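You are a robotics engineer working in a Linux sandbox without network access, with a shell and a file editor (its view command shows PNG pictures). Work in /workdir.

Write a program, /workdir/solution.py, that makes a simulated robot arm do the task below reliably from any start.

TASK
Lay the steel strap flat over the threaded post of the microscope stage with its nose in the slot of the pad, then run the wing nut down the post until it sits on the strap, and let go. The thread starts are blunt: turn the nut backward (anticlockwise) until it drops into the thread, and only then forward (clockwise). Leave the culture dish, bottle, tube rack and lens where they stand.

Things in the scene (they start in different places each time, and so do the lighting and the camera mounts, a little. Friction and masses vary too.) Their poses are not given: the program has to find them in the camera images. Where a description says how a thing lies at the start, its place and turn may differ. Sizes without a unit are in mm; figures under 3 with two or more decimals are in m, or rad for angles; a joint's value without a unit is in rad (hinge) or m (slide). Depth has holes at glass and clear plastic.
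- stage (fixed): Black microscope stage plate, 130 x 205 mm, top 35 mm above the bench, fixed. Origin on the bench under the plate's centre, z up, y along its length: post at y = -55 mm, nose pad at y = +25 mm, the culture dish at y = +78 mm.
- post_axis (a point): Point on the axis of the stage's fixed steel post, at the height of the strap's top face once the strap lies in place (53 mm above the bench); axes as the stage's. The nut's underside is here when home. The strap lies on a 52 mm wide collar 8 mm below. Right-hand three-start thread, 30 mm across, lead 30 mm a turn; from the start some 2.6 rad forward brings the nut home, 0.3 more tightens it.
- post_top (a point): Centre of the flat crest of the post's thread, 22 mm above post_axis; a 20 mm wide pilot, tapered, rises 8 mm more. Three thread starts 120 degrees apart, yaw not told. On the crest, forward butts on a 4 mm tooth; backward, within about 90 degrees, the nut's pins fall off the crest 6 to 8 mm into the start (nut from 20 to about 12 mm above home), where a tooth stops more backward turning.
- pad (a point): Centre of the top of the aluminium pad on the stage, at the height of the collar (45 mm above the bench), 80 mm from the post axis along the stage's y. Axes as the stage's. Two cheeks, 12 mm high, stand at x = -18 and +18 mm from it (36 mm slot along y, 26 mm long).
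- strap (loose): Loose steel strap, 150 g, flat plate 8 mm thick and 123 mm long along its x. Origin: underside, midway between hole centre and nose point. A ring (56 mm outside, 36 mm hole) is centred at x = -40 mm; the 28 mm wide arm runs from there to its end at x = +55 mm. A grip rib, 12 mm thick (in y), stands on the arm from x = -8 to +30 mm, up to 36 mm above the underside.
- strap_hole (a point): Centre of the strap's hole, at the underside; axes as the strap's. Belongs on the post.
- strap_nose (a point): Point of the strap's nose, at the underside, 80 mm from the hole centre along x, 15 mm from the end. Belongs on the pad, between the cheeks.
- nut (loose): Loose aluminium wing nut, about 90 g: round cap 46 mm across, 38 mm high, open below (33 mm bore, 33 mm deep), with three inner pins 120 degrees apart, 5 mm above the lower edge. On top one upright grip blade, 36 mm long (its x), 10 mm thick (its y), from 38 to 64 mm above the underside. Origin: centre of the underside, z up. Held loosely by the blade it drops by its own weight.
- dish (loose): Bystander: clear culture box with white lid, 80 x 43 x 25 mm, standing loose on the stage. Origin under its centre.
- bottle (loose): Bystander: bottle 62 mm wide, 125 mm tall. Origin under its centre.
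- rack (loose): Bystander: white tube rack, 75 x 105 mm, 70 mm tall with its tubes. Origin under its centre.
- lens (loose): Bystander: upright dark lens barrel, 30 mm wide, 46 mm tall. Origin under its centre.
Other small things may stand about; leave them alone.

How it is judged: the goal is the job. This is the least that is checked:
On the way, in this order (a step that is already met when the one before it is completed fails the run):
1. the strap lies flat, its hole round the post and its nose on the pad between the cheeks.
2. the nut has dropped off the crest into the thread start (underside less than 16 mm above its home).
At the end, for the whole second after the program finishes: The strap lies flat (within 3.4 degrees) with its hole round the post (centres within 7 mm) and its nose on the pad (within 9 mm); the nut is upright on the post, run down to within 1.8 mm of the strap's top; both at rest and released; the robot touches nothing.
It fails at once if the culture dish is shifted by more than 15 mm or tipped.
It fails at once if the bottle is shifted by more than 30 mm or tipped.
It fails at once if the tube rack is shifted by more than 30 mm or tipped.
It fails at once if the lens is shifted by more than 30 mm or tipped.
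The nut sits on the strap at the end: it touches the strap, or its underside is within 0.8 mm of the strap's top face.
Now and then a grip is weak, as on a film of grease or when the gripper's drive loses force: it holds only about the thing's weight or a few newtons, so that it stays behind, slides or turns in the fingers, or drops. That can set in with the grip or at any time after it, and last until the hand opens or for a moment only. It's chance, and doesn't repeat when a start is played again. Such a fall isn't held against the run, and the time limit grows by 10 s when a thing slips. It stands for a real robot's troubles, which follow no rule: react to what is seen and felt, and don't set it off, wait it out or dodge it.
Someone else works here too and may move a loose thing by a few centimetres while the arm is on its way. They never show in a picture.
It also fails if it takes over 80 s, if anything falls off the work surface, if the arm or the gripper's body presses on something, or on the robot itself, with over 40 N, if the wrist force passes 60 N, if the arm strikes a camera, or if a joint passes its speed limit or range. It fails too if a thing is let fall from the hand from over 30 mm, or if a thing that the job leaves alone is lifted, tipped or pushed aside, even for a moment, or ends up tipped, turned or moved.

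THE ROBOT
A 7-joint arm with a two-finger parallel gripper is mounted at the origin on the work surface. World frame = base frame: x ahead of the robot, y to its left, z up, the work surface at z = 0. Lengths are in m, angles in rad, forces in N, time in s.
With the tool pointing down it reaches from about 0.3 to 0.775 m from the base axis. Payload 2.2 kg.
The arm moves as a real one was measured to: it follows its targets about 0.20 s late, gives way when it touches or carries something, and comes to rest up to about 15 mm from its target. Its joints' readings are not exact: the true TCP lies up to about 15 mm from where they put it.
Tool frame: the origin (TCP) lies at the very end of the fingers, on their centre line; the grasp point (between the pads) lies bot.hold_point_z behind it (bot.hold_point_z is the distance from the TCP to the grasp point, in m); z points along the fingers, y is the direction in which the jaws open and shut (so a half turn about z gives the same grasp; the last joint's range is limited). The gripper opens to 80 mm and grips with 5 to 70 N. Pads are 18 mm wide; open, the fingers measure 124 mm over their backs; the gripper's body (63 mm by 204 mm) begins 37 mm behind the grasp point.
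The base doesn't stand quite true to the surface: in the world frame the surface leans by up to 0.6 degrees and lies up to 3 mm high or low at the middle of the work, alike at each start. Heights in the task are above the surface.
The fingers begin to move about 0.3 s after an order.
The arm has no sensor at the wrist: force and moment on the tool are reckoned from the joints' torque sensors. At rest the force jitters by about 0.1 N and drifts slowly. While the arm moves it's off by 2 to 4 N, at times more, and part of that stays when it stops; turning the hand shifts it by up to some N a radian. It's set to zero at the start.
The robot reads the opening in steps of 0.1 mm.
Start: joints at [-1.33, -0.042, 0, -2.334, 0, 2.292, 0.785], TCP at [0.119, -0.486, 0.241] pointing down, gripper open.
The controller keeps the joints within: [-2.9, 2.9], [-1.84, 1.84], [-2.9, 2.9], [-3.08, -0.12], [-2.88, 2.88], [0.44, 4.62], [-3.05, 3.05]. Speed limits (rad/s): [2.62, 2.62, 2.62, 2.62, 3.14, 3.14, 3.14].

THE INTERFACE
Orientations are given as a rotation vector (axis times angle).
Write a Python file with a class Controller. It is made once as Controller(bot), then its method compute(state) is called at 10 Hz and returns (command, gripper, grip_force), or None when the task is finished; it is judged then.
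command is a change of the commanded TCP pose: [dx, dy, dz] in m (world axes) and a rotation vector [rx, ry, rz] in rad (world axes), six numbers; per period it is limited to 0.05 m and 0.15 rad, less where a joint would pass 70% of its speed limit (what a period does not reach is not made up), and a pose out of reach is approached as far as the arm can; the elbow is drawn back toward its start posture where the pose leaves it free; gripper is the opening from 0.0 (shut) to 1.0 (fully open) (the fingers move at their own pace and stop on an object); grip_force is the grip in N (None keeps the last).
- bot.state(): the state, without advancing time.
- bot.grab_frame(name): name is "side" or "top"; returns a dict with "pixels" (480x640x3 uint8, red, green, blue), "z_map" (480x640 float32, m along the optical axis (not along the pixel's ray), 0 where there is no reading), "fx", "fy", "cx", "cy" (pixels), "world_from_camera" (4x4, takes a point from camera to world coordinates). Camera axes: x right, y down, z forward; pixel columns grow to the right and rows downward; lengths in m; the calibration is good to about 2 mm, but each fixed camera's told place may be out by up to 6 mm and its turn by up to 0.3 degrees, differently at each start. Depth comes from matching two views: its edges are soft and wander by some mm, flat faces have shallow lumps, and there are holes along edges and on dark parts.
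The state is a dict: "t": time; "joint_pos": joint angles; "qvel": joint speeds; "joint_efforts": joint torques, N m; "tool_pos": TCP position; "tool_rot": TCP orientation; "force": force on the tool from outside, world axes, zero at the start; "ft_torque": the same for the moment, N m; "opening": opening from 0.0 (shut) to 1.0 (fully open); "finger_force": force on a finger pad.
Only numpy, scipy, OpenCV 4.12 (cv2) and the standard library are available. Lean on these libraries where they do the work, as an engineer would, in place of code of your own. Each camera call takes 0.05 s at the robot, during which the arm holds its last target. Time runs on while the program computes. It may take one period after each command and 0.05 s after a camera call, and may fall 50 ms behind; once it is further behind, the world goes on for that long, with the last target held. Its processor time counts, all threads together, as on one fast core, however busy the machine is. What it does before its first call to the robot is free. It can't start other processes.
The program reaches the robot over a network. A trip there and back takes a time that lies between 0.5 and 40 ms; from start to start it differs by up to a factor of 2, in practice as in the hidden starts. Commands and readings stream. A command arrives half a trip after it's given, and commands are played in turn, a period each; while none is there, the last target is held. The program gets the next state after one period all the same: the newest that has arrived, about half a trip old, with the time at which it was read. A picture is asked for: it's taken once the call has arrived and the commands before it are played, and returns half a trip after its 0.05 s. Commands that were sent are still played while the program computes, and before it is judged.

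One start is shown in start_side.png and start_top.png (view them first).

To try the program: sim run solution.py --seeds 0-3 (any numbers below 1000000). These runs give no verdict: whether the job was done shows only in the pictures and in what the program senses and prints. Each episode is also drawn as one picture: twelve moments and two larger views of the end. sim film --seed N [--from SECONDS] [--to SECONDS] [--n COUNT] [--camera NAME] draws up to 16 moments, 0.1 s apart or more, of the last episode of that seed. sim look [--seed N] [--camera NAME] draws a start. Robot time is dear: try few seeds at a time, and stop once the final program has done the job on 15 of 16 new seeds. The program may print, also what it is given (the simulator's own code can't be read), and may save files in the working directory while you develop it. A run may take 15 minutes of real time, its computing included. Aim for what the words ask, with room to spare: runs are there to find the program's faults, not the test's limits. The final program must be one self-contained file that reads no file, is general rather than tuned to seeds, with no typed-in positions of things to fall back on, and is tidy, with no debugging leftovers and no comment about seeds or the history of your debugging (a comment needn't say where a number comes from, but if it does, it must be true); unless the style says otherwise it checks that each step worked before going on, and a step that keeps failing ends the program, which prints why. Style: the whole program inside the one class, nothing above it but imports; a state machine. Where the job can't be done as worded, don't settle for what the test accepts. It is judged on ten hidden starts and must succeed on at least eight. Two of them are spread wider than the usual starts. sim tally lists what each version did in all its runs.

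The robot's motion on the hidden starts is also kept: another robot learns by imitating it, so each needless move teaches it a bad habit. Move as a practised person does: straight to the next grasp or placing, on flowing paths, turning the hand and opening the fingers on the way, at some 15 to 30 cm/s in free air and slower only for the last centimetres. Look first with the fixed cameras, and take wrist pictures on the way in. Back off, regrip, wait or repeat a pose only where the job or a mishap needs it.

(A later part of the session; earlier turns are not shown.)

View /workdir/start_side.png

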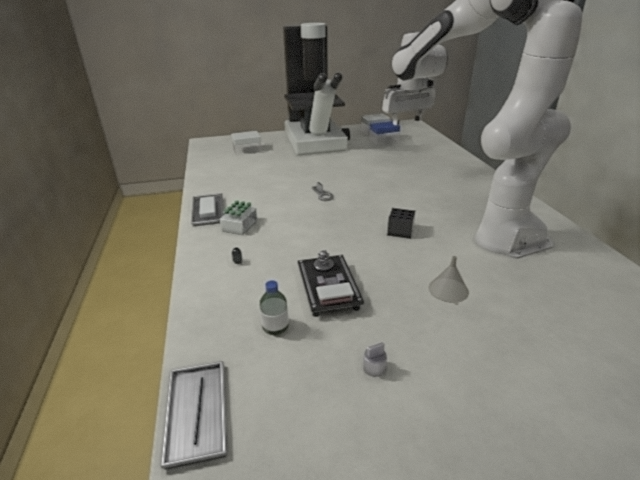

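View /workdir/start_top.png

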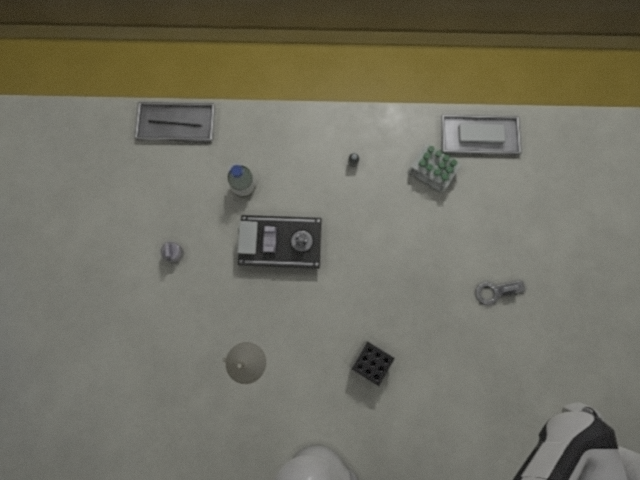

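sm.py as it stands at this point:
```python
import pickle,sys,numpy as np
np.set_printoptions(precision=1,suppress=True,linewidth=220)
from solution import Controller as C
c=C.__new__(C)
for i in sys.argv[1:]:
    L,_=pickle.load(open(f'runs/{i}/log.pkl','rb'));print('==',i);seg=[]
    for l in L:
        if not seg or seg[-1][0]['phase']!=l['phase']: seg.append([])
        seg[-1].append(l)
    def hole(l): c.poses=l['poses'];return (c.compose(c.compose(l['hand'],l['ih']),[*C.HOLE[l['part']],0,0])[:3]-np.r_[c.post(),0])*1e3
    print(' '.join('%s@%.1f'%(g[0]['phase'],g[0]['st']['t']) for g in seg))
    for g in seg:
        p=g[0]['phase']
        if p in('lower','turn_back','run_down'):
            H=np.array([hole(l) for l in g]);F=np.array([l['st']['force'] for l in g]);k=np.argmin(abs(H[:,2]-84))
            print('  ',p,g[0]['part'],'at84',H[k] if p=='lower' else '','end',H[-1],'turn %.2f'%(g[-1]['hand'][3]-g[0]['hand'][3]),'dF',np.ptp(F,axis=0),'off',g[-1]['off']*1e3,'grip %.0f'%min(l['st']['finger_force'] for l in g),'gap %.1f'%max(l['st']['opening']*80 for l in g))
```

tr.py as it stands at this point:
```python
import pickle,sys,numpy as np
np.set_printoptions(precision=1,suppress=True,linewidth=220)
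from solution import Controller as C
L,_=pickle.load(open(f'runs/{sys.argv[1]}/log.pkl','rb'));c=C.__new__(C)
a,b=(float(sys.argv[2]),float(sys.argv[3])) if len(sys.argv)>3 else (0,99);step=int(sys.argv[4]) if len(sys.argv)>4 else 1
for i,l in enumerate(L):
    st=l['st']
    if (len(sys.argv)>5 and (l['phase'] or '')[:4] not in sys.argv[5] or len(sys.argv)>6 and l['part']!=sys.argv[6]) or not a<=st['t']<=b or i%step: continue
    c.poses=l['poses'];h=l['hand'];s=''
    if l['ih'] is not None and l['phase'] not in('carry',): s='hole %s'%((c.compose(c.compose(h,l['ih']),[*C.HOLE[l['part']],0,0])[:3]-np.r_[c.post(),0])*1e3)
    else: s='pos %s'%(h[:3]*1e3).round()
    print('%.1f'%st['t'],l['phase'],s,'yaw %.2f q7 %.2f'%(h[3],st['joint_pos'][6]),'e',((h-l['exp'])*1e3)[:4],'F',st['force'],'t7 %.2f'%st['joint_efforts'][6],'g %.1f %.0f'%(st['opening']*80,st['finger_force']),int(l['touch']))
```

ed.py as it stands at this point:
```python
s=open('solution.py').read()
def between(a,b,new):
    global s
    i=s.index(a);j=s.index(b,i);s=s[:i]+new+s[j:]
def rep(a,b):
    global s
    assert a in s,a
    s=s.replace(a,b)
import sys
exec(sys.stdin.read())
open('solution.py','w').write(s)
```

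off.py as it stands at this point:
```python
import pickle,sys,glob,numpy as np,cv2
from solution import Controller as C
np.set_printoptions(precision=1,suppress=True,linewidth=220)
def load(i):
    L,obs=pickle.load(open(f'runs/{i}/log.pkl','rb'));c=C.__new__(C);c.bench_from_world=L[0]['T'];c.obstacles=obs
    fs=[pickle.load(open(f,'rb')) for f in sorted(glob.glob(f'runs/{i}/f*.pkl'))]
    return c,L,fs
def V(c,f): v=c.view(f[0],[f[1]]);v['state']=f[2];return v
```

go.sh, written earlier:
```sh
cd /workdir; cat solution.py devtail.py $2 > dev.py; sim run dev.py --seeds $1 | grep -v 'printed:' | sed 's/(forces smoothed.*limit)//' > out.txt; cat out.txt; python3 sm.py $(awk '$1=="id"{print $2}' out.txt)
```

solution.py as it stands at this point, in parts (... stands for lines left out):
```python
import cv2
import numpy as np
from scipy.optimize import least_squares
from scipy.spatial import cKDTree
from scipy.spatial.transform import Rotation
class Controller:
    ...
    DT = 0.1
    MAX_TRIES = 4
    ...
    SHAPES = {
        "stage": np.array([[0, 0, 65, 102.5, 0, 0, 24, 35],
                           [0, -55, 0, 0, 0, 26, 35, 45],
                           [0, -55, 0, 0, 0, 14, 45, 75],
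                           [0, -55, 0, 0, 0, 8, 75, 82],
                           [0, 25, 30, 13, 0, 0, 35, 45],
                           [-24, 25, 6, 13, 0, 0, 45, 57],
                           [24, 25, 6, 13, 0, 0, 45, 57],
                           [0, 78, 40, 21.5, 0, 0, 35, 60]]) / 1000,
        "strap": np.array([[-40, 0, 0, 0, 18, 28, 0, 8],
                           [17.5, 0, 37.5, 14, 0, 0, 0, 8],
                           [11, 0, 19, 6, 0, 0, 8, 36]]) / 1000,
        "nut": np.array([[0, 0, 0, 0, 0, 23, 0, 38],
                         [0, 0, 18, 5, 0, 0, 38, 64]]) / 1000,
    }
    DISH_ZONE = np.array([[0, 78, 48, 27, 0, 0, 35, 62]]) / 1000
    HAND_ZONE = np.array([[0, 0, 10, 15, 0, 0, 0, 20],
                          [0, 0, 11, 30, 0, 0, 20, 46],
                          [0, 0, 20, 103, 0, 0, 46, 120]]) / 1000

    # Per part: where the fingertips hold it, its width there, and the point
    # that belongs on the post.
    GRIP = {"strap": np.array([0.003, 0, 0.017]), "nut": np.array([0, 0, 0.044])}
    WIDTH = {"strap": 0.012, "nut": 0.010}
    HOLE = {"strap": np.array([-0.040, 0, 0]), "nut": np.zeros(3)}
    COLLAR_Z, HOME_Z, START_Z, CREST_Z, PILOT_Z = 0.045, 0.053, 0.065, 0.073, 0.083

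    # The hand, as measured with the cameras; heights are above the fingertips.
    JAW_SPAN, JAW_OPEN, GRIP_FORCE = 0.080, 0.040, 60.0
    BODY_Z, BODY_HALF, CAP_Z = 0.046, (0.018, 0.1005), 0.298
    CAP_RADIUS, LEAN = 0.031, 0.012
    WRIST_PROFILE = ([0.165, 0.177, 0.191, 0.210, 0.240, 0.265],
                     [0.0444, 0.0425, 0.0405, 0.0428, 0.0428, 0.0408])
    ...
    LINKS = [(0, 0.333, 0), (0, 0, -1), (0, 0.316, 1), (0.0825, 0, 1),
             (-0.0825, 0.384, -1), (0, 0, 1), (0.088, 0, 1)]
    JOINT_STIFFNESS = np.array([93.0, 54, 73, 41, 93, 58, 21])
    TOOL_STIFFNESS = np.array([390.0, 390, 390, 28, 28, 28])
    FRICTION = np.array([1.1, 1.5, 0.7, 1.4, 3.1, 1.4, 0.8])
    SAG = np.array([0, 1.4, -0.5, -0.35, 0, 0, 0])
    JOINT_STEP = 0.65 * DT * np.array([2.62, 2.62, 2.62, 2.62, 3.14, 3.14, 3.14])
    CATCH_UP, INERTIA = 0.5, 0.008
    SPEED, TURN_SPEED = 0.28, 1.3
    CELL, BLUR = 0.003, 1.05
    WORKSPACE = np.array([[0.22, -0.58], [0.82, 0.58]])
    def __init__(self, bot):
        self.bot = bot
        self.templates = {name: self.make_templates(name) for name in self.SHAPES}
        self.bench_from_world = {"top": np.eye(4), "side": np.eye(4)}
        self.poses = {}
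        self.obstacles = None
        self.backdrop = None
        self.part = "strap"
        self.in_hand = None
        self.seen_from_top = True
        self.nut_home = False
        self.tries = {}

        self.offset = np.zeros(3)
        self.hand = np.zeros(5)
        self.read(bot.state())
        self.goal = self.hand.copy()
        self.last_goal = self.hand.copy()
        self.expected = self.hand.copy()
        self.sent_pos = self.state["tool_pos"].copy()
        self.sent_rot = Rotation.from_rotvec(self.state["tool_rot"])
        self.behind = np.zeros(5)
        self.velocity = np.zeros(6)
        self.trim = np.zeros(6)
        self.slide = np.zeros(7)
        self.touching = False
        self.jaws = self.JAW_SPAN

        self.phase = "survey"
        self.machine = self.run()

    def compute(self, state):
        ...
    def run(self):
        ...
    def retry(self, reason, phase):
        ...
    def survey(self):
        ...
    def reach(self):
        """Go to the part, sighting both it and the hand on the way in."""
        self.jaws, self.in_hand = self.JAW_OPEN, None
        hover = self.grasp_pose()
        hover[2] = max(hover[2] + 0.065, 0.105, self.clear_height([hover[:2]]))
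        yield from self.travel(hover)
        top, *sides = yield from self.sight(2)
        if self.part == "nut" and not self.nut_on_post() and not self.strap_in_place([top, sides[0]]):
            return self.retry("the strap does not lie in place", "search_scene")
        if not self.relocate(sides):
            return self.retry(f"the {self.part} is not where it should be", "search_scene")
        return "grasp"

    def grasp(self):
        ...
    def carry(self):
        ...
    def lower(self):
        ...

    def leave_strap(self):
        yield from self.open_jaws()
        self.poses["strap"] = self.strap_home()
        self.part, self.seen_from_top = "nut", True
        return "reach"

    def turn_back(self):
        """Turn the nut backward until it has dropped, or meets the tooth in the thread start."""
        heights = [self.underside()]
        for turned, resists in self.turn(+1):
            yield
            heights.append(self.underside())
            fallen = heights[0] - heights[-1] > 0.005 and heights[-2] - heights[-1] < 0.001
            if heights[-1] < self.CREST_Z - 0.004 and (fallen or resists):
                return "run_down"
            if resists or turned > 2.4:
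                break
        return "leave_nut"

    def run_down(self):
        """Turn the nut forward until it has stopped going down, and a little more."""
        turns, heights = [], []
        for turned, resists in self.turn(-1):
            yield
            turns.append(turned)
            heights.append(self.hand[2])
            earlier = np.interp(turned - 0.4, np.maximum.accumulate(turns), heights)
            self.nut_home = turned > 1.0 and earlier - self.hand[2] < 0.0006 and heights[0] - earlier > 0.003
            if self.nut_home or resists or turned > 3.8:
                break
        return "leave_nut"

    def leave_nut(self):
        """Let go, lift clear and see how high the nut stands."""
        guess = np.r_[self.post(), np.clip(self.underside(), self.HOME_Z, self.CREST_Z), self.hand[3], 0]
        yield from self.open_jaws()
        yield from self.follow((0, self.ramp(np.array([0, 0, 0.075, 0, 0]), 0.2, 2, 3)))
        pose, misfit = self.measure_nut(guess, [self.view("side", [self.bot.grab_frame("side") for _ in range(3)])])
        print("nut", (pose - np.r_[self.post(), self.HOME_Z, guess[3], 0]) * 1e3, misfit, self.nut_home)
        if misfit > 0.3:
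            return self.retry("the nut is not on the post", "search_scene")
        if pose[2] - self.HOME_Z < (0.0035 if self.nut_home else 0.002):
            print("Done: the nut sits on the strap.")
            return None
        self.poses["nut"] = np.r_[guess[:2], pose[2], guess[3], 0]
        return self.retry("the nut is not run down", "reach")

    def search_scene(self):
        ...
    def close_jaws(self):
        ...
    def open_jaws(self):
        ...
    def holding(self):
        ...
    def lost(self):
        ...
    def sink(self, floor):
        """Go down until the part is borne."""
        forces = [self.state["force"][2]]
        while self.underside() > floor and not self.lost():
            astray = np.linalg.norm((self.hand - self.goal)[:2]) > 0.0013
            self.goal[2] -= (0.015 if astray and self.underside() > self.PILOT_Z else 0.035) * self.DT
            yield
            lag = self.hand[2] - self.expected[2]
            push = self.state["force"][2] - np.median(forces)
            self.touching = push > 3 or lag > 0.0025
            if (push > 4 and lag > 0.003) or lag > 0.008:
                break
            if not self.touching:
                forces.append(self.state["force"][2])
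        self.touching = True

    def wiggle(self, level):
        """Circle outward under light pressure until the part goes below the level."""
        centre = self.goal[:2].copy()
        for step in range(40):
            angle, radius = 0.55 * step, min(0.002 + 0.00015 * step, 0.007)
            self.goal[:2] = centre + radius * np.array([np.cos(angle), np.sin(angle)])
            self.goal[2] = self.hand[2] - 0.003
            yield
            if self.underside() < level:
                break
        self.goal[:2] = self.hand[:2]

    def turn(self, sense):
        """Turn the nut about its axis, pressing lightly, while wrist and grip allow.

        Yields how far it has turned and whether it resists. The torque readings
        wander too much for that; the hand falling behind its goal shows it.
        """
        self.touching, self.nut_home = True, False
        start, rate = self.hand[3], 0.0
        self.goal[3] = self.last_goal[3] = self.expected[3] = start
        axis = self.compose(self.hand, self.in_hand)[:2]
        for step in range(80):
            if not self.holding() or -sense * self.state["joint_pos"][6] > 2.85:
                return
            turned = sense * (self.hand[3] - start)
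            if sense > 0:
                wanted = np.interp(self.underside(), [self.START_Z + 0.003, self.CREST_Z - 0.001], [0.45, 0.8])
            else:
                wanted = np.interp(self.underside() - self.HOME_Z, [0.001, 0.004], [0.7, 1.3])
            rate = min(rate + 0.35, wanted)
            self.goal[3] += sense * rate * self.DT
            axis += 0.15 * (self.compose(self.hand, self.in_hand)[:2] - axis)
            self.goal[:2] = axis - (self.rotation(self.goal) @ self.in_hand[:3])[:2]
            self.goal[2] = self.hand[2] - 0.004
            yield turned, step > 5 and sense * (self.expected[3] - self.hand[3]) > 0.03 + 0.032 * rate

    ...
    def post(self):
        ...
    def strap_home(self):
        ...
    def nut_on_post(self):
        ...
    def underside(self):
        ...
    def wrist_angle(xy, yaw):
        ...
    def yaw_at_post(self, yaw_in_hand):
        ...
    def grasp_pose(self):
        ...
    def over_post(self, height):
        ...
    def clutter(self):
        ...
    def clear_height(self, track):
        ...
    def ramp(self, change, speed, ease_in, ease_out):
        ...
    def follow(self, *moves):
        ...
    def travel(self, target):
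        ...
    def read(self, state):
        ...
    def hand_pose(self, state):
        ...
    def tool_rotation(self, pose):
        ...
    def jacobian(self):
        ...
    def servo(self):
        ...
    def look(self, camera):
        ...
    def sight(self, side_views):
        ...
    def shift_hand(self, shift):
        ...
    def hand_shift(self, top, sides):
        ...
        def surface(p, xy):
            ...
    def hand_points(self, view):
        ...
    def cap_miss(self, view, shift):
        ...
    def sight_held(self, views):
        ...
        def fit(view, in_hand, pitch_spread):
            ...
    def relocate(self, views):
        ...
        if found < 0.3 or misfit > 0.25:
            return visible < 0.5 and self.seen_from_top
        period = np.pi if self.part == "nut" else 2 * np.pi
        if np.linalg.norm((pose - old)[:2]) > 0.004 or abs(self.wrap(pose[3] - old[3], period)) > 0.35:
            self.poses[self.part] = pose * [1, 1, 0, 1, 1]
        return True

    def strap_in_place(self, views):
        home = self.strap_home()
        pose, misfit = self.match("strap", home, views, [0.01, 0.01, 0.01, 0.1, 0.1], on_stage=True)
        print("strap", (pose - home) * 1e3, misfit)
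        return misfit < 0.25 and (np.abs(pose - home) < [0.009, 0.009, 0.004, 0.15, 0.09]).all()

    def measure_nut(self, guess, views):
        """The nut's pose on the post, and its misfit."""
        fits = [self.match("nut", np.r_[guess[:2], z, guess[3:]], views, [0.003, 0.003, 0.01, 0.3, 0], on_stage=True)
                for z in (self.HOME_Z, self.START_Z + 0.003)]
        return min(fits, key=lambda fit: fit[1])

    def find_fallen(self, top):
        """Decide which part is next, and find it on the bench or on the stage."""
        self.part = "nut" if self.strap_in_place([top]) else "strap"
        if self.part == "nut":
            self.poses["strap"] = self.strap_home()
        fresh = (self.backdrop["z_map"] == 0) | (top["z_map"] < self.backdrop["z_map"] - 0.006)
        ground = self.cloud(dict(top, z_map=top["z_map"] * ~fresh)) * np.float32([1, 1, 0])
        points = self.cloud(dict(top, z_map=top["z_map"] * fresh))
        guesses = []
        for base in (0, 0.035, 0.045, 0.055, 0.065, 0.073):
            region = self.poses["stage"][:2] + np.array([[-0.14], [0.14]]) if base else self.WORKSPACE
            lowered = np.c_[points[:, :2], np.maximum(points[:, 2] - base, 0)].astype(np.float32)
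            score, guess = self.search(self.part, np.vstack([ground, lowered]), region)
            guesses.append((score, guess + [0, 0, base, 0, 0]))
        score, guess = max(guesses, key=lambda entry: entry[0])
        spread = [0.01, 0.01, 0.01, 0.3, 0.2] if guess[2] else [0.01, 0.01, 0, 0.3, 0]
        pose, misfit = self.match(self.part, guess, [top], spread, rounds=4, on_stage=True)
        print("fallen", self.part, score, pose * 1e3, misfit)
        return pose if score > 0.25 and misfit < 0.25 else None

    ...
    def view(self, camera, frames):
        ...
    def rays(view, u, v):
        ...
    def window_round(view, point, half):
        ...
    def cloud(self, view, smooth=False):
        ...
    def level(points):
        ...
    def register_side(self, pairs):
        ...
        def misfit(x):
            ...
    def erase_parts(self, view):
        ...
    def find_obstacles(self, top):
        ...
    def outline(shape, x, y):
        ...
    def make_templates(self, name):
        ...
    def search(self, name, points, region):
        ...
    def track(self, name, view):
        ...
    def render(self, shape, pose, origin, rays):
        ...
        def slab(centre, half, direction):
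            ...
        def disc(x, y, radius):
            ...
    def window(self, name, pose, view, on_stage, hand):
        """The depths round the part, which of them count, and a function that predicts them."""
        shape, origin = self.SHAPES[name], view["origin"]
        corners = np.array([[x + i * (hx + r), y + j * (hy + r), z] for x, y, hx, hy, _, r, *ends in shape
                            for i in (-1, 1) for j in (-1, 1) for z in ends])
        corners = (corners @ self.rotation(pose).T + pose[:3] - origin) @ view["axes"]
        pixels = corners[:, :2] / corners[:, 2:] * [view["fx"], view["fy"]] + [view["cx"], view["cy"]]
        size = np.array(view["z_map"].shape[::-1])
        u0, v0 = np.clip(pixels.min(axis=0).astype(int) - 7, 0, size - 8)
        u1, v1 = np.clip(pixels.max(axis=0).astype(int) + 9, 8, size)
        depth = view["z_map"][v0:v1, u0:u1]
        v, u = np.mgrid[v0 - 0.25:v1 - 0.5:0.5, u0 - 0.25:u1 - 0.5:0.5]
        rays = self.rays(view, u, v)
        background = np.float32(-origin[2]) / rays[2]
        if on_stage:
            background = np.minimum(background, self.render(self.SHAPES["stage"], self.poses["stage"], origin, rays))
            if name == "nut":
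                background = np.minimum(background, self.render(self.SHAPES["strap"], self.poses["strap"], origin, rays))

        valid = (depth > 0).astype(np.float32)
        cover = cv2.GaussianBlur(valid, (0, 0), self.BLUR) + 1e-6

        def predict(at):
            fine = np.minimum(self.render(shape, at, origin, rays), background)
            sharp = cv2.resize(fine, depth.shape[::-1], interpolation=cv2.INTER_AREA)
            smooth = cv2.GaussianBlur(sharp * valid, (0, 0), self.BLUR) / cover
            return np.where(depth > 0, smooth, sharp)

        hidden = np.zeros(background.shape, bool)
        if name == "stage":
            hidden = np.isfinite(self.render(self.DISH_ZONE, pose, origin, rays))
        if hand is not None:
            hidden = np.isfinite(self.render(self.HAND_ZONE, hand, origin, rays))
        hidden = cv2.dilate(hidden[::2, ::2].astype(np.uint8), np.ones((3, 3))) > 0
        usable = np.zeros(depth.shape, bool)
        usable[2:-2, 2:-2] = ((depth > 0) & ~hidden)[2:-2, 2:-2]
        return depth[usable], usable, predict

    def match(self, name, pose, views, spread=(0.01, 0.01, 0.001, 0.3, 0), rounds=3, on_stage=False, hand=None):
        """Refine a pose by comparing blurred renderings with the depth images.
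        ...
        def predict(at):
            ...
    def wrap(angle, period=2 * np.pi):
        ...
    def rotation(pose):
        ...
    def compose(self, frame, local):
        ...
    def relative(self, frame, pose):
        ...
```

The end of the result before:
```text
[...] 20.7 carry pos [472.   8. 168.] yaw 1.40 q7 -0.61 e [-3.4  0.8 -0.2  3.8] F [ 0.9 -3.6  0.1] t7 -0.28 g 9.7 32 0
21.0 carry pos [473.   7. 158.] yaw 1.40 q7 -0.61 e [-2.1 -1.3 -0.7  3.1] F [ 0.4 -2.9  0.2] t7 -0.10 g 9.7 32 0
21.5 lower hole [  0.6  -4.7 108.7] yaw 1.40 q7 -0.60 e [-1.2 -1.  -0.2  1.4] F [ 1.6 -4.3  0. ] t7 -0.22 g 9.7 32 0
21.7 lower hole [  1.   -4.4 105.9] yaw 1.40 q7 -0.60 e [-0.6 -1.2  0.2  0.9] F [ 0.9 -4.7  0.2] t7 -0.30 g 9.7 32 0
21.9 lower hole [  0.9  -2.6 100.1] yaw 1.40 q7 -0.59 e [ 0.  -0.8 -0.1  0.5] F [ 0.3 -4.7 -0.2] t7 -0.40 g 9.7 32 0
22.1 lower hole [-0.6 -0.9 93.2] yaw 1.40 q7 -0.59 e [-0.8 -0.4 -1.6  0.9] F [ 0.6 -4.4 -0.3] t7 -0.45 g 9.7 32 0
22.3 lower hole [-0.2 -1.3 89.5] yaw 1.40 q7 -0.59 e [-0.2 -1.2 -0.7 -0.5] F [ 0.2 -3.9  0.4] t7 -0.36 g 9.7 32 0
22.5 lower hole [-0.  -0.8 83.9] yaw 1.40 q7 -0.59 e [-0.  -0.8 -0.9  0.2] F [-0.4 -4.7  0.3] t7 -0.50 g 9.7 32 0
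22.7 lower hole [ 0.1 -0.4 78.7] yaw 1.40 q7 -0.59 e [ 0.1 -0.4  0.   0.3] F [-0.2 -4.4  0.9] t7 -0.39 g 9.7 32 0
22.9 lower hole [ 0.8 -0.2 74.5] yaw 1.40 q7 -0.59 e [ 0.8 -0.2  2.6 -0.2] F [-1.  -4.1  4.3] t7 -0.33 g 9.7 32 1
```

```bash
cd /workdir && python3 sm.py 122239 122285 121877 120963 121759 121443 120225 120541 | grep -E '==|lower' | cut -c1-150; python3 tr.py 121443 21 28 2 lowe nut | cut -c1-130; python3 tr.py 120963 17.5 19.5 1 | cut -c1-140
```

```text
== 122239
reach@0.0 grasp@5.9 carry@7.6 lower@11.1 leave_strap@13.6 reach@14.1 grasp@16.8 carry@18.6 lower@22.0 turn_back@23.5 run_down@26.3 leave_nut@29.2 None
   lower strap at84 [-0.2  0.7 85. ] end [ 1.9  0.1 46. ] turn 0.00 dF [2.2 1.7 7. ] off [-4.6 -0.2 -8.7] grip 60 gap 11.5
   lower nut at84 [-0.8 -2.5 83.4] end [ 0.8 -0.9 73.9] turn 0.00 dF [2.1 1.7 3.2] off [-5.2  0.8 -8.9] grip 60 gap 9.6
== 122285
reach@0.0 grasp@5.5 carry@7.2 lower@10.1 leave_strap@12.3 reach@12.8 grasp@16.1 carry@17.6 lower@21.3 turn_back@23.1 run_down@24.0 leave_nut@27.0 None
   lower strap at84 [ 0.1  0.4 82.9] end [ 1.4  0.  45.2] turn 0.00 dF [3.  2.5 3.8] off [-11.4  -1.9  -8.3] grip 60 gap 11.5
   lower nut at84 [-0.4 -1.1 83.2] end [ 0.7 -0.4 64.5] turn -0.00 dF [2.4 1.3 6.4] off [-11.7  -2.3  -7.8] grip 60 gap 9.6
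== 121877
reach@0.0 grasp@4.3 carry@6.1 lower@9.7 leave_strap@12.4 reach@12.9 grasp@16.2 carry@17.8 lower@20.6 turn_back@21.9 run_down@23.6 leave_nut@26.4 None@
   lower strap at84 [-0.5 -1.6 83.8] end [ 1.5 -0.8 46.2] turn -0.00 dF [2.8 2.  7.9] off [-2.9  1.  -8.2] grip 60 gap 11.5
   lower nut at84 [ 0.  -0.3 83.8] end [ 0.5  0.7 72.6] turn 0.01 dF [1.7 1.8 4.4] off [-2.3  2.3 -8.9] grip 60 gap 9.6
== 120963
reach@0.0 grasp@5.6 carry@7.3 lower@11.3 leave_strap@13.6 reach@14.1 grasp@16.8 carry@18.4 reach@18.9 grasp@20.6 carry@22.1 lower@24.9 turn_back@26.5 
   lower strap at84 [-0.5  1.2 84.6] end [-0.5  1.  48.9] turn -0.01 dF [3.1 2.5 8. ] off [-9.3  5.3 -8.2] grip 60 gap 11.5
   lower nut at84 [-0.7 -0.8 84.8] end [ 0.2  0.1 73.3] turn 0.00 dF [2.8 0.7 9.1] off [-8.5  4.5 -7.8] grip 60 gap 9.6
== 121759
reach@0.0 grasp@6.3 carry@8.0 lower@11.7 leave_strap@13.9 reach@14.4 grasp@17.1 carry@18.7 lower@21.6 turn_back@22.8 run_down@25.3 leave_nut@28.3 None
   lower strap at84 [-0.4  0.5 85.2] end [ 0.8  0.1 45. ] turn -0.01 dF [2.7 2.1 6.6] off [-7.2  3.1 -8.4] grip 60 gap 11.5
   lower nut at84 [-0.5 -0.4 84.2] end [-0.2 -0.2 74.7] turn -0.00 dF [ 2.3  1.7 10.2] off [-8.2  3.6 -7.5] grip 60 gap 9.6
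== 121443
reach@0.0 grasp@4.2 carry@6.0 lower@10.3 leave_strap@12.8 reach@13.3 grasp@16.5 carry@18.0 lower@21.7 carry@27.8 lower@29.5 turn_back@31.1 run_down@32
   lower strap at84 [ 0.1 -1.4 83.8] end [ 0.9 -0.4 46.1] turn 0.01 dF [3.3 1.7 6.9] off [-8.3 -5.6 -7.8] grip 60 gap 11.5
   lower nut at84 [-0.3  1.6 84.1] end [ 4.1  2.6 79.5] turn -0.00 dF [4.1 3.4 8.8] off [-8.9 -5.1 -8.4] grip 60 gap 9.6
   lower nut at84 [-0.1 -0.2 82.5] end [ 0.9 -0.9 65.4] turn -0.00 dF [1.6 3.  6. ] off [-8.2 -5.2 -8.1] grip 60 gap 9.6
== 120225
reach@0.0 grasp@6.0 carry@7.7 lower@10.8 leave_strap@13.2 reach@13.7 grasp@16.7 carry@18.3 lower@21.5 turn_back@23.0 run_down@23.8 leave_nut@24.6 None
   lower strap at84 [-0.1  1.2 84.6] end [ 1.7  0.8 45.2] turn 0.00 dF [2.9 1.9 9.1] off [-10.9   5.1  -7.4] grip 59 gap 11.5
   lower nut at84 [-0.  -0.8 83.9] end [ 0.8 -0.2 74.5] turn -0.00 dF [2.5 1.  4.9] off [-11.    4.7  -6.9] grip 32 gap 9.7
== 120541
reach@0.0 grasp@4.3 carry@6.0 lower@9.5 leave_strap@11.8 reach@12.3 search_scene@14.5 reach@17.2 search_scene@21.1 reach@23.8 search_scene@27.6 reach@
   lower strap at84 [ 0.4 -1.1 83.4] end [-0.  -0.1 46.5] turn 0.00 dF [1.8 2.6 3.9] off [-4.8  2.  -6.9] grip 60 gap 11.5
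21.7 lower hole [ -2.6   5.4 108.6] yaw 1.33 q7 -0.65 e [-0.2  1.8 -0.6  0.7] F [0.7 7.2 0.1] t7 0.51 g 9.6 60 0
21.9 lower hole [ -2.2   6.4 105.6] yaw 1.33 q7 -0.65 e [-0.1  3.3 -0.5  2.2] F [0.1 8.  0.3] t7 0.48 g 9.6 60 0
22.1 lower hole [-1.6  4.2 99.4] yaw 1.32 q7 -0.65 e [-0.6  2.3 -0.9 -2.8] F [-0.7  7.5  0.2] t7 0.09 g 9.6 60 0
22.3 lower hole [-1.   2.2 93.1] yaw 1.32 q7 -0.65 e [-0.8  1.6 -1.7 -2.1] F [-0.1  7.6 -0.4] t7 0.84 g 9.6 60 0
22.5 lower hole [-0.9  2.9 89.3] yaw 1.33 q7 -0.65 e [-0.8  2.8 -1.9  5.7] F [-0.5  6.6 -1.8] t7 0.60 g 9.6 60 0
22.7 lower hole [-0.5  2.1 86.6] yaw 1.33 q7 -0.65 e [-0.5  2.1 -1.4  8.2] F [-0.4  7.  -1.9] t7 0.91 g 9.6 60 0
22.9 lower hole [-0.3  1.6 84.1] yaw 1.33 q7 -0.65 e [-0.3  1.6 -0.9  5.4] F [-0.2  7.5 -2.3] t7 0.95 g 9.6 60 0
23.1 lower hole [-0.3  1.6 81.3] yaw 1.33 q7 -0.64 e [-0.2  1.7 -0.7  3. ] F [-0.1  7.7 -1.6] t7 0.98 g 9.6 60 0
23.3 lower hole [ 0.5  1.5 79.5] yaw 1.33 q7 -0.64 e [0.5 1.5 3.  3.2] F [-0.3  8.   2.8] t7 0.93 g 9.6 60 1
23.5 lower hole [ 1.2  1.3 79.1] yaw 1.33 q7 -0.64 e [1.2 1.2 9.2 2.7] F [-0.7  8.   6.4] t7 1.09 g 9.6 60 1
23.7 lower hole [ 2.6  1.6 80. ] yaw 1.33 q7 -0.63 e [1.2 1.  5.4 1.8] F [2.3 7.3 0. ] t7 1.20 g 9.6 60 1
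23.9 lower hole [ 2.6  1.9 79.5] yaw 1.33 q7 -0.63 e [2.  0.1 3.2 1.1] F [1.7 6.9 3.2] t7 1.18 g 9.6 60 1
24.1 lower hole [ 2.6  1.7 79.6] yaw 1.33 q7 -0.63 e [4.1 0.2 3.1 1.9] F [1.5 7.7 2.8] t7 0.68 g 9.6 60 1
24.3 lower hole [ 2.5  0.9 79.4] yaw 1.33 q7 -0.63 e [4.8 1.6 2.9 2.2] F [1.9 7.9 3.4] t7 0.48 g 9.6 60 1
24.5 lower hole [ 2.5 -1.1 79.5] yaw 1.33 q7 -0.63 e [2.9 1.4 3.1 0.6] F [1.4 7.6 0.5] t7 0.93 g 9.6 60 1
24.7 lower hole [ 3.7 -0.4 79.6] yaw 1.33 q7 -0.63 e [1.4 1.2 3.1 2. ] F [1.  7.2 0.5] t7 1.13 g 9.6 60 1
24.9 lower hole [ 5.   3.2 79.7] yaw 1.33 q7 -0.62 e [2.3 1.8 3.2 2.4] F [1.3 6.8 2.8] t7 1.16 g 9.6 60 1
25.1 lower hole [ 4.7  3.4 79.7] yaw 1.33 q7 -0.61 e [4.7 0.1 3.1 1.7] F [2.1 7.1 1.8] t7 1.15 g 9.6 60 1
25.3 lower hole [ 2.5  2.  79.7] yaw 1.32 q7 -0.61 e [ 5.6  0.3  3.  -2.6] F [2.2 8.  2.2] t7 0.45 g 9.6 60 1
25.5 lower hole [ 1.6 -3.2 79.5] yaw 1.32 q7 -0.62 e [ 4.6 -1.2  2.7 -6.6] F [0.5 7.3 1. ] t7 0.23 g 9.6 60 1
25.7 lower hole [ 2.1 -3.9 79.5] yaw 1.32 q7 -0.62 e [ 1.5  0.   3.  -3.3] F [0.6 7.2 0.4] t7 0.72 g 9.6 60 1
25.9 lower hole [ 5.2 -0.5 79.6] yaw 1.33 q7 -0.62 e [1.2 0.7 3.1 3.1] F [0.1 7.2 0.3] t7 1.03 g 9.6 60 1
26.1 lower hole [ 5.9  2.6 79.7] yaw 1.33 q7 -0.61 e [ 2.7 -0.5  3.2  3. ] F [0.5 5.9 1.9] t7 1.10 g 9.6 60 1
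26.3 lower hole [ 4.1  2.8 79.7] yaw 1.33 q7 -0.60 e [ 5.5 -1.6  3.1  1.8] F [2.6 7.5 0.9] t7 0.79 g 9.6 60 1
26.5 lower hole [ 0.8  0.4 79.6] yaw 1.32 q7 -0.60 e [ 5.7 -0.5  2.8 -2.8] F [1.3 8.9 0.1] t7 0.36 g 9.6 60 1
26.7 lower hole [ 0.5 -6.2 79.4] yaw 1.32 q7 -0.61 e [ 3.6 -2.1  2.8 -4.4] F [ 1.   8.9 -0.2] t7 0.45 g 9.6 60 1
26.9 lower hole [ 2.9 -5.9 79.6] yaw 1.32 q7 -0.61 e [ 0.5 -1.1  3.1 -3. ] F [ 2.5  8.8 -0.2] t7 1.23 g 9.6 60 1
27.1 lower hole [ 6.1 -0.2 79.6] yaw 1.33 q7 -0.61 e [ 0.5 -0.2  3.   2.1] F [1.9 7.4 1.2] t7 1.29 g 9.6 60 1
27.3 lower hole [ 5.6  3.  79.7] yaw 1.33 q7 -0.60 e [ 3.  -1.8  3.2  1.2] F [1.3 6.6 2.9] t7 1.15 g 9.6 60 1
27.5 lower hole [ 2.6  3.  79.7] yaw 1.32 q7 -0.60 e [ 5.8 -1.5  3.   0.6] F [2.3 7.9 1.8] t7 0.58 g 9.6 60 1
27.7 lower hole [ 4.1  2.6 79.5] yaw 1.32 q7 -0.60 e [ 1.6 -1.   7.2 -0.7] F [0.9 7.7 5. ] t7 0.64 g 9.6 60 1
17.5 grasp pos [ 398. -207.   58.] yaw 0.56 q7 -0.29 e [-0.6  1.1  3.4  1.7] F [1.1 1.2 0.6] t7 -0.56 g 40.0 0 0
17.6 grasp pos [ 399. -207.   52.] yaw 0.56 q7 -0.29 e [-0.4  0.7  2.1  1.9] F [ 0.9  1.  -0.3] t7 -0.29 g 40.0 0 0
17.7 grasp pos [ 399. -208.   48.] yaw 0.56 q7 -0.29 e [0.  0.2 0.9 2. ] F [ 0.2  1.4 -0.3] t7 -0.08 g 40.0 0 0
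17.8 grasp pos [ 400. -208.   45.] yaw 0.56 q7 -0.29 e [ 0.4 -0.1 -0.   2.1] F [-0.4  1.6 -0.7] t7 -0.00 g 40.0 0 0
17.9 grasp pos [ 400. -208.   44.] yaw 0.56 q7 -0.29 e [ 0.9 -0.4 -0.2  2.1] F [-0.5  1.  -0.7] t7 0.08 g 40.0 0 0
18.0 grasp pos [ 400. -208.   44.] yaw 0.56 q7 -0.29 e [ 1.  -0.5  0.   2. ] F [-0.6  1.2 -0.5] t7 0.11 g 35.9 0 0
18.1 grasp pos [ 400. -208.   44.] yaw 0.56 q7 -0.29 e [ 1.1 -0.4  0.2  2.3] F [-0.3  1.  -0.6] t7 0.13 g 26.8 0 0
18.2 grasp pos [ 400. -208.   44.] yaw 0.56 q7 -0.29 e [ 1.2 -0.2  0.3  2.8] F [-0.2  0.7 -0.5] t7 0.17 g 16.9 0 0
18.3 grasp pos [ 401. -208.   45.] yaw 0.56 q7 -0.29 e [ 1.6 -0.   0.5  3.3] F [-0.1  0.4 -1.1] t7 0.19 g 9.6 60 0
18.4 carry pos [ 401. -208.   44.] yaw 0.56 q7 -0.29 e [1.5 0.2 0.4 3.6] F [-0.4  0.6 -0.1] t7 0.16 g 9.6 60 0
18.5 carry pos [ 401. -208.   44.] yaw 0.56 q7 -0.29 e [1.5 0.1 0.5 3.5] F [-0.1  0.9  0.2] t7 0.12 g 9.8 14 0
18.6 carry pos [ 401. -208.   45.] yaw 0.56 q7 -0.29 e [ 1.8 -0.  -1.7  3.4] F [ 0.1  1.3 -2. ] t7 0.27 g 10.0 4 0
18.7 carry pos [ 402. -208.   50.] yaw 0.56 q7 -0.29 e [ 2.7 -0.1 -6.1  3.2] F [ 0.3  0.6 -2. ] t7 0.34 g 10.0 3 0
18.8 carry pos [ 403. -207.   62.] yaw 0.56 q7 -0.29 e [ 3.9  0.3 -9.   3.7] F [ 0.3  0.9 -2.7] t7 0.32 g 9.7 3 0
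18.9 reach pos [ 405. -207.   80.] yaw 0.56 q7 -0.28 e [ 5.7  0.5 -9.1  4.2] F [ 1.   0.3 -0.9] t7 0.30 g 1.3 0 0
19.0 reach pos [ 406. -207.  100.] yaw 0.56 q7 -0.28 e [ 6.1 -0.1 -8.2  2.3] F [ 0.5  0.5 -2. ] t7 0.32 g 0.4 0 0
19.1 reach pos [ 408. -207.  118.] yaw 0.57 q7 -0.27 e [ 7.2 -0.7 -0.2  2.2] F [1.6 0.9 0.8] t7 0.14 g 0.4 0 0
19.2 reach pos [ 408. -207.  124.] yaw 0.57 q7 -0.27 e [ 7.2 -0.8  1.1  2.6] F [ 1.4  0.8 -0.7] t7 0.26 g 0.4 0 0
19.3 reach pos [ 408. -207.  125.] yaw 0.57 q7 -0.27 e [ 5.9 -0.1  0.   3.1] F [ 1.7  1.3 -1. ] t7 0.21 g 4.5 0 0
19.4 reach pos [ 408. -207.  125.] yaw 0.57 q7 -0.27 e [ 5.   0.2 -0.5  2.7] F [ 1.5  1.4 -0.6] t7 0.19 g 13.6 0 0
```

```bash
cd /workdir && cp solution.py v2.py && python3 ed.py <<'E'
rep('"nut": np.array([0, 0, 0.044])','"nut": np.array([0, 0, 0.043])')
between('    def turn_back(self):','    def leave_nut(self):','''    def turn_back(self):
        """Turn the nut backward until it has dropped, or meets the tooth in the thread start."""
        heights, firm = [self.underside()], True
        for turned, resists in self.turn(+1):
            yield
            heights.append(self.underside())

            # Weak fingers sliding down the blade feel like the drop; then only the tooth is proof.
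            firm = firm and self.state["finger_force"] > 0.8 * self.GRIP_FORCE
            dropped = firm and max(heights[-10:]) - heights[-1] > 0.0065 and heights[-2] - heights[-1] < 0.0012
            if heights[-1] < self.CREST_Z - 0.004 and (dropped or resists):
                return "run_down"
            if resists or turned > 2.4:
                break
        return "leave_nut"

    def run_down(self):
        """Turn the nut forward until it has stopped going down, and a little more."""
        turns, heights = [], []
        for turned, resists in self.turn(-1):
            yield
            turns.append(turned)
            heights.append(self.hand[2])
            sunk = max(heights) - heights[-1]
            if sunk < 0.001 and (resists or turned > 0.7) and self.underside() > self.HOME_Z + 0.007:
                return self.retry("the nut has not found the thread", "turn_back")
            earlier = np.interp(turned - 0.4, np.maximum.accumulate(turns), heights)
            self.nut_home = turned > 1.0 and sunk > 0.003 and earlier - heights[-1] < 0.0006
            if self.nut_home or resists or turned > 3.8:
                break
        return "leave_nut"

''')
rep('''        start, rate = self.hand[3], 0.0
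''','''        start, rate, highest = self.hand[3], 0.0, self.hand[2]
''')
rep('''                wanted = np.interp(self.underside() - self.HOME_Z, [0.001, 0.004], [0.7, 1.3])
''','''                # Slowly until the thread draws it down, and again near home.
                highest = max(highest, self.hand[2])
                wanted = min(np.interp(highest - self.hand[2], [0.0004, 0.0012], [0.55, 1.3]),
                             np.interp(self.underside() - self.HOME_Z, [0.001, 0.004], [0.7, 1.3]))
''')
rep('''            self.goal[2] -= (0.015 if astray and self.underside() > self.PILOT_Z else 0.035) * self.DT''',
'''            self.goal[2] -= (0.012 if astray and self.underside() > self.PILOT_Z else 0.035) * self.DT''')
rep('''min(0.002 + 0.00015 * step, 0.007)
''','''0.002 + 0.00012 * step
''')
rep('''            self.goal[2] = self.hand[2] - 0.003
            yield
''','''            self.goal[2] = self.hand[2] - 0.003
            self.trim[:2] += 0.2 * (self.expected - self.hand)[:2]  # pressing bends the arm aside
            yield
''')
rep('''        hidden = np.zeros(background.shape, bool)
        if name == "stage":
            hidden = np.isfinite(self.render(self.DISH_ZONE, pose, origin, rays))
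        if hand is not None:
            hidden = np.isfinite(self.render(self.HAND_ZONE, hand, origin, rays))
        hidden = cv2.dilate(hidden[::2, ::2].astype(np.uint8), np.ones((3, 3))) > 0
''','''        # Leave out what the dish, the hand or anything well above the part covers.
        hidden = np.zeros(background.shape, bool)
        if name == "stage":
            hidden = np.isfinite(self.render(self.DISH_ZONE, pose, origin, rays))
        if hand is not None:
            hidden = np.isfinite(self.render(self.HAND_ZONE, hand, origin, rays))
        above = (depth > 0) & (origin[2] + rays[2, ::2, ::2] * depth > pose[2] + 0.1)
        hidden = (cv2.dilate(hidden[::2, ::2].astype(np.uint8), np.ones((3, 3)))
                  | cv2.dilate(above.astype(np.uint8), np.ones((7, 7)))) > 0
''')
rep('''        if self.part == "nut" and not self.nut_on_post() and not self.strap_in_place([top, sides[0]]):
            return self.retry("the strap does not lie in place", "search_scene")
''','''        if self.part == "nut" and not self.strap_checked and not self.check_strap([top, sides[0]]):
            return self.retry("the strap is not seen to lie in place", "search_scene")
''')
between('    def strap_in_place','    def measure_nut','''    def check_strap(self, views):
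        """Whether the strap is seen to lie flat in its place."""
        home = self.strap_home()
        pose, misfit = self.match("strap", home, views, [0.01, 0.01, 0.01, 0.1, 0.1], on_stage=True)
        print("strap", (pose - home) * 1e3, misfit)
        self.strap_checked = misfit < 0.25 and (np.abs(pose - home) < [0.009, 0.009, 0.004, 0.15, 0.09]).all()
        return self.strap_checked

''')
rep('self.strap_in_place([top])','self.check_strap([top])')
rep('''        self.nut_home = False
        self.tries''','''        self.strap_checked = False
        self.nut_home = False
        self.tries''')
E
cat > a12.py <<'E'
from off import *
import io,contextlib
for i in sys.argv[1:]:
    c,L,fs=load(i);c.poses=L[-1]['poses']
    k=[j for j,f in enumerate(fs) if f[3]=='reach' and f[4]=='nut'][0]
    print(i);c.check_strap([V(c,fs[k]),V(c,fs[k+1])]);c.check_strap([V(c,fs[k])]);c.check_strap([V(c,fs[k+1])])
E
export OMP_NUM_THREADS=1 OPENBLAS_NUM_THREADS=1; python3 a12.py 120541 122239 122285 121877 120963 121759 121443 120225
```

```text
120541
strap [  2.   -0.1   0.1 -24.3  24.9] 0.033482142857142856
strap [  2.   -0.1   0.1 -24.3  24.9] 0.033482142857142856
strap [0. 0. 0. 0. 0.] 1.0
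122239
strap [  2.7  -0.4   0.4  18.3 -12.6] 0.04372937293729373
strap [  3.   -0.5  -0.6  26.4 -10.9] 0.03567035670356704
strap [  2.4   0.2   1.4 -10.2 -11.9] 0.056265984654731455
122285
strap [ 4.1 -1.   0.1  3.6  4.1] 0.05694760820045558
strap [  3.5  -0.9   0.  -11.3   8.1] 0.011097410604192354
strap [ 5.6 -1.3 -0.2 41.2 -6.5] 0.043222003929273084
121877
strap [ 2.7 -0.4  0.7 -3.  41.3] 0.046628407460545196
strap [ 2.9 -0.1  0.5 28.6 22.1] 0.036860879904875146
strap [  2.8  -1.    0.6 -37.1  51.5] 0.05063291139240506
120963
strap [ 3.6  0.8 -0.6 30.3  8. ] 0.02501786990707648
strap [ 3.2  1.  -0.5 47.8 -0.9] 0.03106332138590203
strap [ 3.8  0.9 -0.3 16.3 13.2] 0.01107011070110701
121759
strap [ 2.3  0.9 -0.2 -5.4  0.4] 0.04103671706263499
strap [ 2.6  0.5  0.9 14.1 -7.8] 0.012401352874859075
strap [  1.9   1.1  -0.8 -25.2   2.2] 0.052
121443
strap [ 3.6 -0.2 -0.1  7.9 -6.5] 0.02916346891788181
strap [  3.9  -0.2  -1.  -17.1   5.5] 0.009876543209876543
strap [ 3.5  0.4  0.9 31.4 -7. ] 0.05465587044534413
120225
strap [ 2.1  1.2 -0.7 -0.8 24.3] 0.023171614771904415
strap [ 2.   1.1 -0.3  9.  30.7] 0.02378255945639864
strap [  2.1   1.3  -0.8 -10.1  12.4] 0.012170385395537525
```

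```bash
cd /workdir && cat > inj.py <<'E'

_Log=Controller
class Controller(_Log):
    # faults: (kind, part, phase, condition)
    def __init__(s,bot):
        _Log.__init__(s,bot); s.todo=list(FAULTS); s.opening=0; s.soft=None; s.n=0; s.pp=None
    def compute(s,st):
        r=_Log.compute(s,st)
        if r is None: return r
        if s.phase!=s.pp: s.pp=s.phase; s.n=0
        s.n+=1
        cmd,g,f=r
        for F in list(s.todo):
            kind,part,phase,cond=F
            if s.part==part and s.phase==phase and s.in_hand is not None and cond(s):
                s.todo.remove(F); print('%.1f INJECT'%st['t'],kind,part,phase)
                if kind=='drop': s.opening=3
                elif kind=='soft': s.soft=5.
                elif kind=='cut': s.machine=s.restart('leave_nut')
                else: s.shift_hand(np.r_[kind,0]); s.goal[:2]-=kind
                break
        if s.jaws>0: s.soft=None; s.opening=0
        if s.opening: s.opening-=1; g=(s.WIDTH[s.part]+0.004)/.08
        return cmd,g,s.soft or f
    def restart(s,p):
        s.phase=p
        yield from s.run()
    def dist(s): return np.linalg.norm(s.hand[:2]-s.post())
E
cat > f1.py <<'E'

FAULTS=[('drop','strap','carry',lambda s:s.n>5 and s.dist()<.28),((0.002,-0.0025),'nut','lower',lambda s:s.n>1),('cut','nut','run_down',lambda s:s.n>12)]
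E
cat > f2.py <<'E'

FAULTS=[('drop','nut','carry',lambda s:s.n>5 and s.dist()<.28),('soft','nut','turn_back',lambda s:s.n>1)]
E
cat f1.py inj.py > x.py; bash go.sh 20-21 x.py | cut -c1-260;  cat f2.py inj.py > x.py; bash go.sh 22-23 x.py | cut -c1-260
```

```text
seed 20: ran (56.72 s, 3.77 s of it while the program computed)
  peaks : {'wrist_N': 49.35, 'joint_speed': 0.46}; upsets: ['strap was moved 26 mm at 2.4 s']
    reloc 0.9630611 0.8172979 0.0048543689320388345 [-23.   15.2  -0.3  12.7   0. ]
    7.0 INJECT drop strap carry
    7.8 s: the strap slipped from the fingers; trying again.
    reloc 0.98413 0.8915446 0.06209850107066381 [ -19.4  -31.6    0.6 5950.6    0. ]
    first [  2.7  -0.7   0.9   0.  -56.7] 0.07920792079207921
    held [   -4.4     0.    -16.9 12566.4     0. ] [ 2.6 -0.9  1.9]
    strap [ 2.9  0.3 -0.5 36.4 19.6] 0.08484349258649095
    reloc 0.9520202 0.9599408 0.00641025641025641 [-0.4 -0.9  0.2 -2.6  0. ]
    first [0.9 0.3 0.1 0.  0. ] 0.20414201183431951
    second [0.9 0.3 0.1 0.  0. ] 0.20414201183431951
    held [ -0.2   0.  -43.4   0.   -1.3] [ 1.2  0.3 -0.1]
    24.7 INJECT (0.002, -0.0025) nut lower
    32.9 INJECT cut nut run_down
    nut [  0.5   0.   -0.5 -90.1   0. ] 0.32865168539325845 False
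    34.2 s: the nut is not on the post; trying again.
    strap [ 3.4  0.1  1.9 10.8 74.8] 0.3283395755305868
    fallen strap 0.24555027 [724.6 214.7   0.  828.5   0. ] 0.23826714801444043
    strap [ 3.7  0.3  1.5 12.  67.6] 0.3312807881773399
    fallen strap 0.2887239 [ 665.3  -48.    44.3 4791.4  -58.7] 0.2423728813559322
    47.0 s: the strap slipped from the fingers; trying again.
    reloc 9.1896294e-07 0.08230362 0.693950177935943 [  55.9  -98.7   -0.5 5793.4    0. ]
    48.9 s: the strap is not where it should be; trying again.
    strap [ -6.9   1.4   9.6 100.7 -51.5] 0.30295566502463056
    fallen strap 0.2667521 [ 656.   -74.5   55.2 1726.4  -55. ] 0.3069544364508393
    strap [ -6.3   1.5   9.3  91.9 -51.9] 0.3103864734299517
    fallen strap 0.27205068 [ 651.5  -46.4   54.9 4899.3  -30.3] 0.308953341740227
    Giving up: the strap is not to be seen upright anywhere.
    id 121835
seed 21: ran (36.71 s, 1.3 s of it while the program computed)
  peaks : {'wrist_N': 6.23, 'joint_speed': 0.39}
    reloc 0.98394936 0.9024679 0.006734006734006734 [ 2.  -4.9 -0.5 -4.4  0. ]
    6.6 INJECT drop strap carry
    7.4 s: the strap slipped from the fingers; trying again.
    reloc 0.7488335 0.7113294 0.0267639902676399 [ -27.7  -44.1   -0.1 5924.4    0. ]
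    first [ 0.3 -0.8  0.5  0.  10.2] 0.1078838174273859
    held [   -4.3     0.    -16.9 12566.4     0.2] [ 0.6 -0.6 -0. ]
    strap [ 1.9 -0.2 -0.1 31.8 29.5] 0.05037783375314862
    reloc 0.9432322 0.9227317 0.0 [ -0.3   2.1  -0.3 -62.8   0. ]
    first [ 2.6 -0.1  2.9  0.   0. ] 0.1511627906976744
    held [  0.2   0.  -43.    0.   -1.4] [3.3 0.2 1.8]
    25.7 INJECT (0.002, -0.0025) nut lower
    33.8 INJECT cut nut run_down
    nut [   0.9   -1.4   -0.9 -139.2    0. ] 0.23693379790940766 False
    Done: the nut sits on the strap.
    id 120201
seed 20 drawn, picture: /workdir/pics/film_29_20.png
seed 21 drawn, picture: /workdir/pics/film_29_21.png
2 run
== 121835
reach@0.0 grasp@4.3 carry@6.1 reach@7.8 grasp@9.6 carry@11.5 lower@14.8 leave_strap@17.1 reach@17.6 grasp@20.0 carry@21.6 lower@24.6 turn_back@30.5 run_down@31.7 leave_nut@33.0 search_scene@34.2 reach@40.2 grasp@44.1 carry@45.7 reach@47.0 search_scene@48.9 Non
   lower strap at84 [-0.  -0.5 83.8] end [ 0.4 -0.5 47. ] turn 0.00 dF [2.2 2.  5.5] off [-6.1 -4.7 -7.3] grip 60 gap 11.5
   lower nut at84 [ 0.4  0.8 84.6] end [ 0.3 -1.7 72.9] turn -0.00 dF [3.2 7.1 7.6] off [-5.3 -7.5 -7.8] grip 60 gap 9.6
   turn_back nut at84  end [-0.  -2.7 65.6] turn 0.62 dF [8.9 2.2 8.9] off [-5.3 -7.5 -7.8] grip 60 gap 9.6
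   run_down nut at84  end [ 0.7 -2.  62.6] turn -0.70 dF [5.6 3.  1.7] off [-5.3 -7.5 -7.8] grip 60 gap 9.6
== 120201
reach@0.0 grasp@3.9 carry@5.5 reach@7.4 grasp@9.2 carry@11.2 lower@14.1 leave_strap@16.5 reach@17.0 grasp@20.2 carry@21.8 lower@25.6 turn_back@31.6 run_down@32.6 leave_nut@33.9 None@35.1
   lower strap at84 [-0.3 -1.9 83.7] end [-0.1 -0.3 45.2] turn 0.01 dF [2.3 1.8 4.3] off [-2.7  5.7 -9.5] grip 60 gap 11.5
   lower nut at84 [ 0.4  2.  84.4] end [ 0.9 -4.4 74.7] turn -0.00 dF [3.4 5.4 7.1] off [ -0.6   4.6 -10.1] grip 60 gap 9.6
   turn_back nut at84  end [ 0.4 -4.4 64.1] turn 0.42 dF [3.5 3.3 6.9] off [ -0.6   4.6 -10.1] grip 60 gap 9.6
   run_down nut at84  end [ 1.3 -4.3 60.9] turn -0.77 dF [2.  2.9 3.7] off [ -0.6   4.6 -10.1] grip 60 gap 9.6
seed 22: ran (28.27 s, 1.69 s of it while the program computed)
  peaks : {'wrist_N': 6.48, 'joint_speed': 0.44}
    reloc 0.94850165 0.85367393 0.0012484394506866417 [  1.    0.7  -0.6 -45.3   0. ]
    first [-0.4  1.2  1.   0.  -6.8] 0.13703703703703704
    held [   2.1    0.   -21.2 3141.6    2. ] [-0.   1.   0.6]
    strap [ 3.5  1.1 -1.  -7.6  8.1] 0.05919494869771113
    reloc 0.91198856 0.841813 0.03323262839879154 [ 1.8 -1.1 -0.3 10.8  0. ]
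    18.6 INJECT drop nut carry
    19.4 s: the nut slipped from the fingers; trying again.
    reloc 0.027821535 0.018942399 0.714622641509434 [-40.9  37.5  -0.6 784.8   0. ]
    21.1 s: the nut is not where it should be; trying again.
    strap [ 2.3  0.8 -0.9 -9.3 39.6] 0.02588235294117647
    fallen nut 0.17536466 [ 774.5 -261.1    0.  -213.7    0. ] 0.13559322033898305
    strap [ 2.6  0.8 -0.9 -4.4 20.3] 0.024271844660194174
    fallen nut 0.16596046 [278.5 183.7   0.    0.    0. ] 0.0
    Giving up: the nut is not to be seen upright anywhere.
    id 118959
seed 23: ran (28.65 s, 1.74 s of it while the program computed)
  peaks : {'wrist_N': 5.65, 'joint_speed': 0.39}; upsets: ['strap was moved 27 mm at 2.4 s']
    reloc 0.98857665 0.92539585 0.0027548209366391185 [ 20.3  16.9   0.6 -15.4   0. ]
    first [ 2.2 -1.1  1.1  0.   4.6] 0.09933774834437085
    held [  -3.     0.   -16.3 6283.2   -1.3] [ 1.8 -1.1  0.2]
    strap [ 3.4  0.5 -1.4  7.5 17.7] 0.05301204819277108
    reloc 0.89195085 0.91791475 0.011251758087201125 [-1.6  1.9 -0.2 73.   0. ]
    18.9 INJECT drop nut carry
    19.7 s: the nut slipped from the fingers; trying again.
    reloc 4.8894177e-05 0.022633428 0.6587771203155819 [ -14.5  -22.2   -1.  1504.9    0. ]
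    21.4 s: the nut is not where it should be; trying again.
    strap [ 3.9  0.5  0.3  1.2 27.8] 0.026282853566958697
    fallen nut 0.18542065 [742.9 318.4   0.   86.2   0. ] 0.26136363636363635
    strap [ 4.2  0.5  0.1  5.2 17.4] 0.026348808030112924
    fallen nut 0.19467135 [739.7 316.4   0.  136.4   0. ] 0.1111111111111111
    Giving up: the nut is not to be seen upright anywhere.
    id 122515
seed 22 drawn, picture: /workdir/pics/film_31_22.png
seed 23 drawn, picture: /workdir/pics/film_31_23.png
2 run
== 118959
reach@0.0 grasp@5.4 carry@7.0 lower@10.1 leave_strap@12.4 reach@12.9 grasp@16.5 carry@18.1 reach@19.4 search_scene@21.1 None@26.5
   lower strap at84 [ 0.   2.4 83.8] end [ 0.4  0.6 45.1] turn -0.00 dF [ 7.8  2.7 17.5] off [-8.8 -2.5 -8.9] grip 60 gap 11.5
== 122515
reach@0.0 grasp@4.2 carry@6.0 lower@10.2 leave_strap@12.6 reach@13.1 grasp@16.0 carry@17.6 reach@19.7 search_scene@21.4 None@26.8
   lower strap at84 [-0.4 -0.9 85.1] end [ 1.1 -0.5 45.6] turn 0.00 dF [2.3 1.9 4.6] off [-6.5 -5.5 -9. ] grip 60 gap 11.5
```

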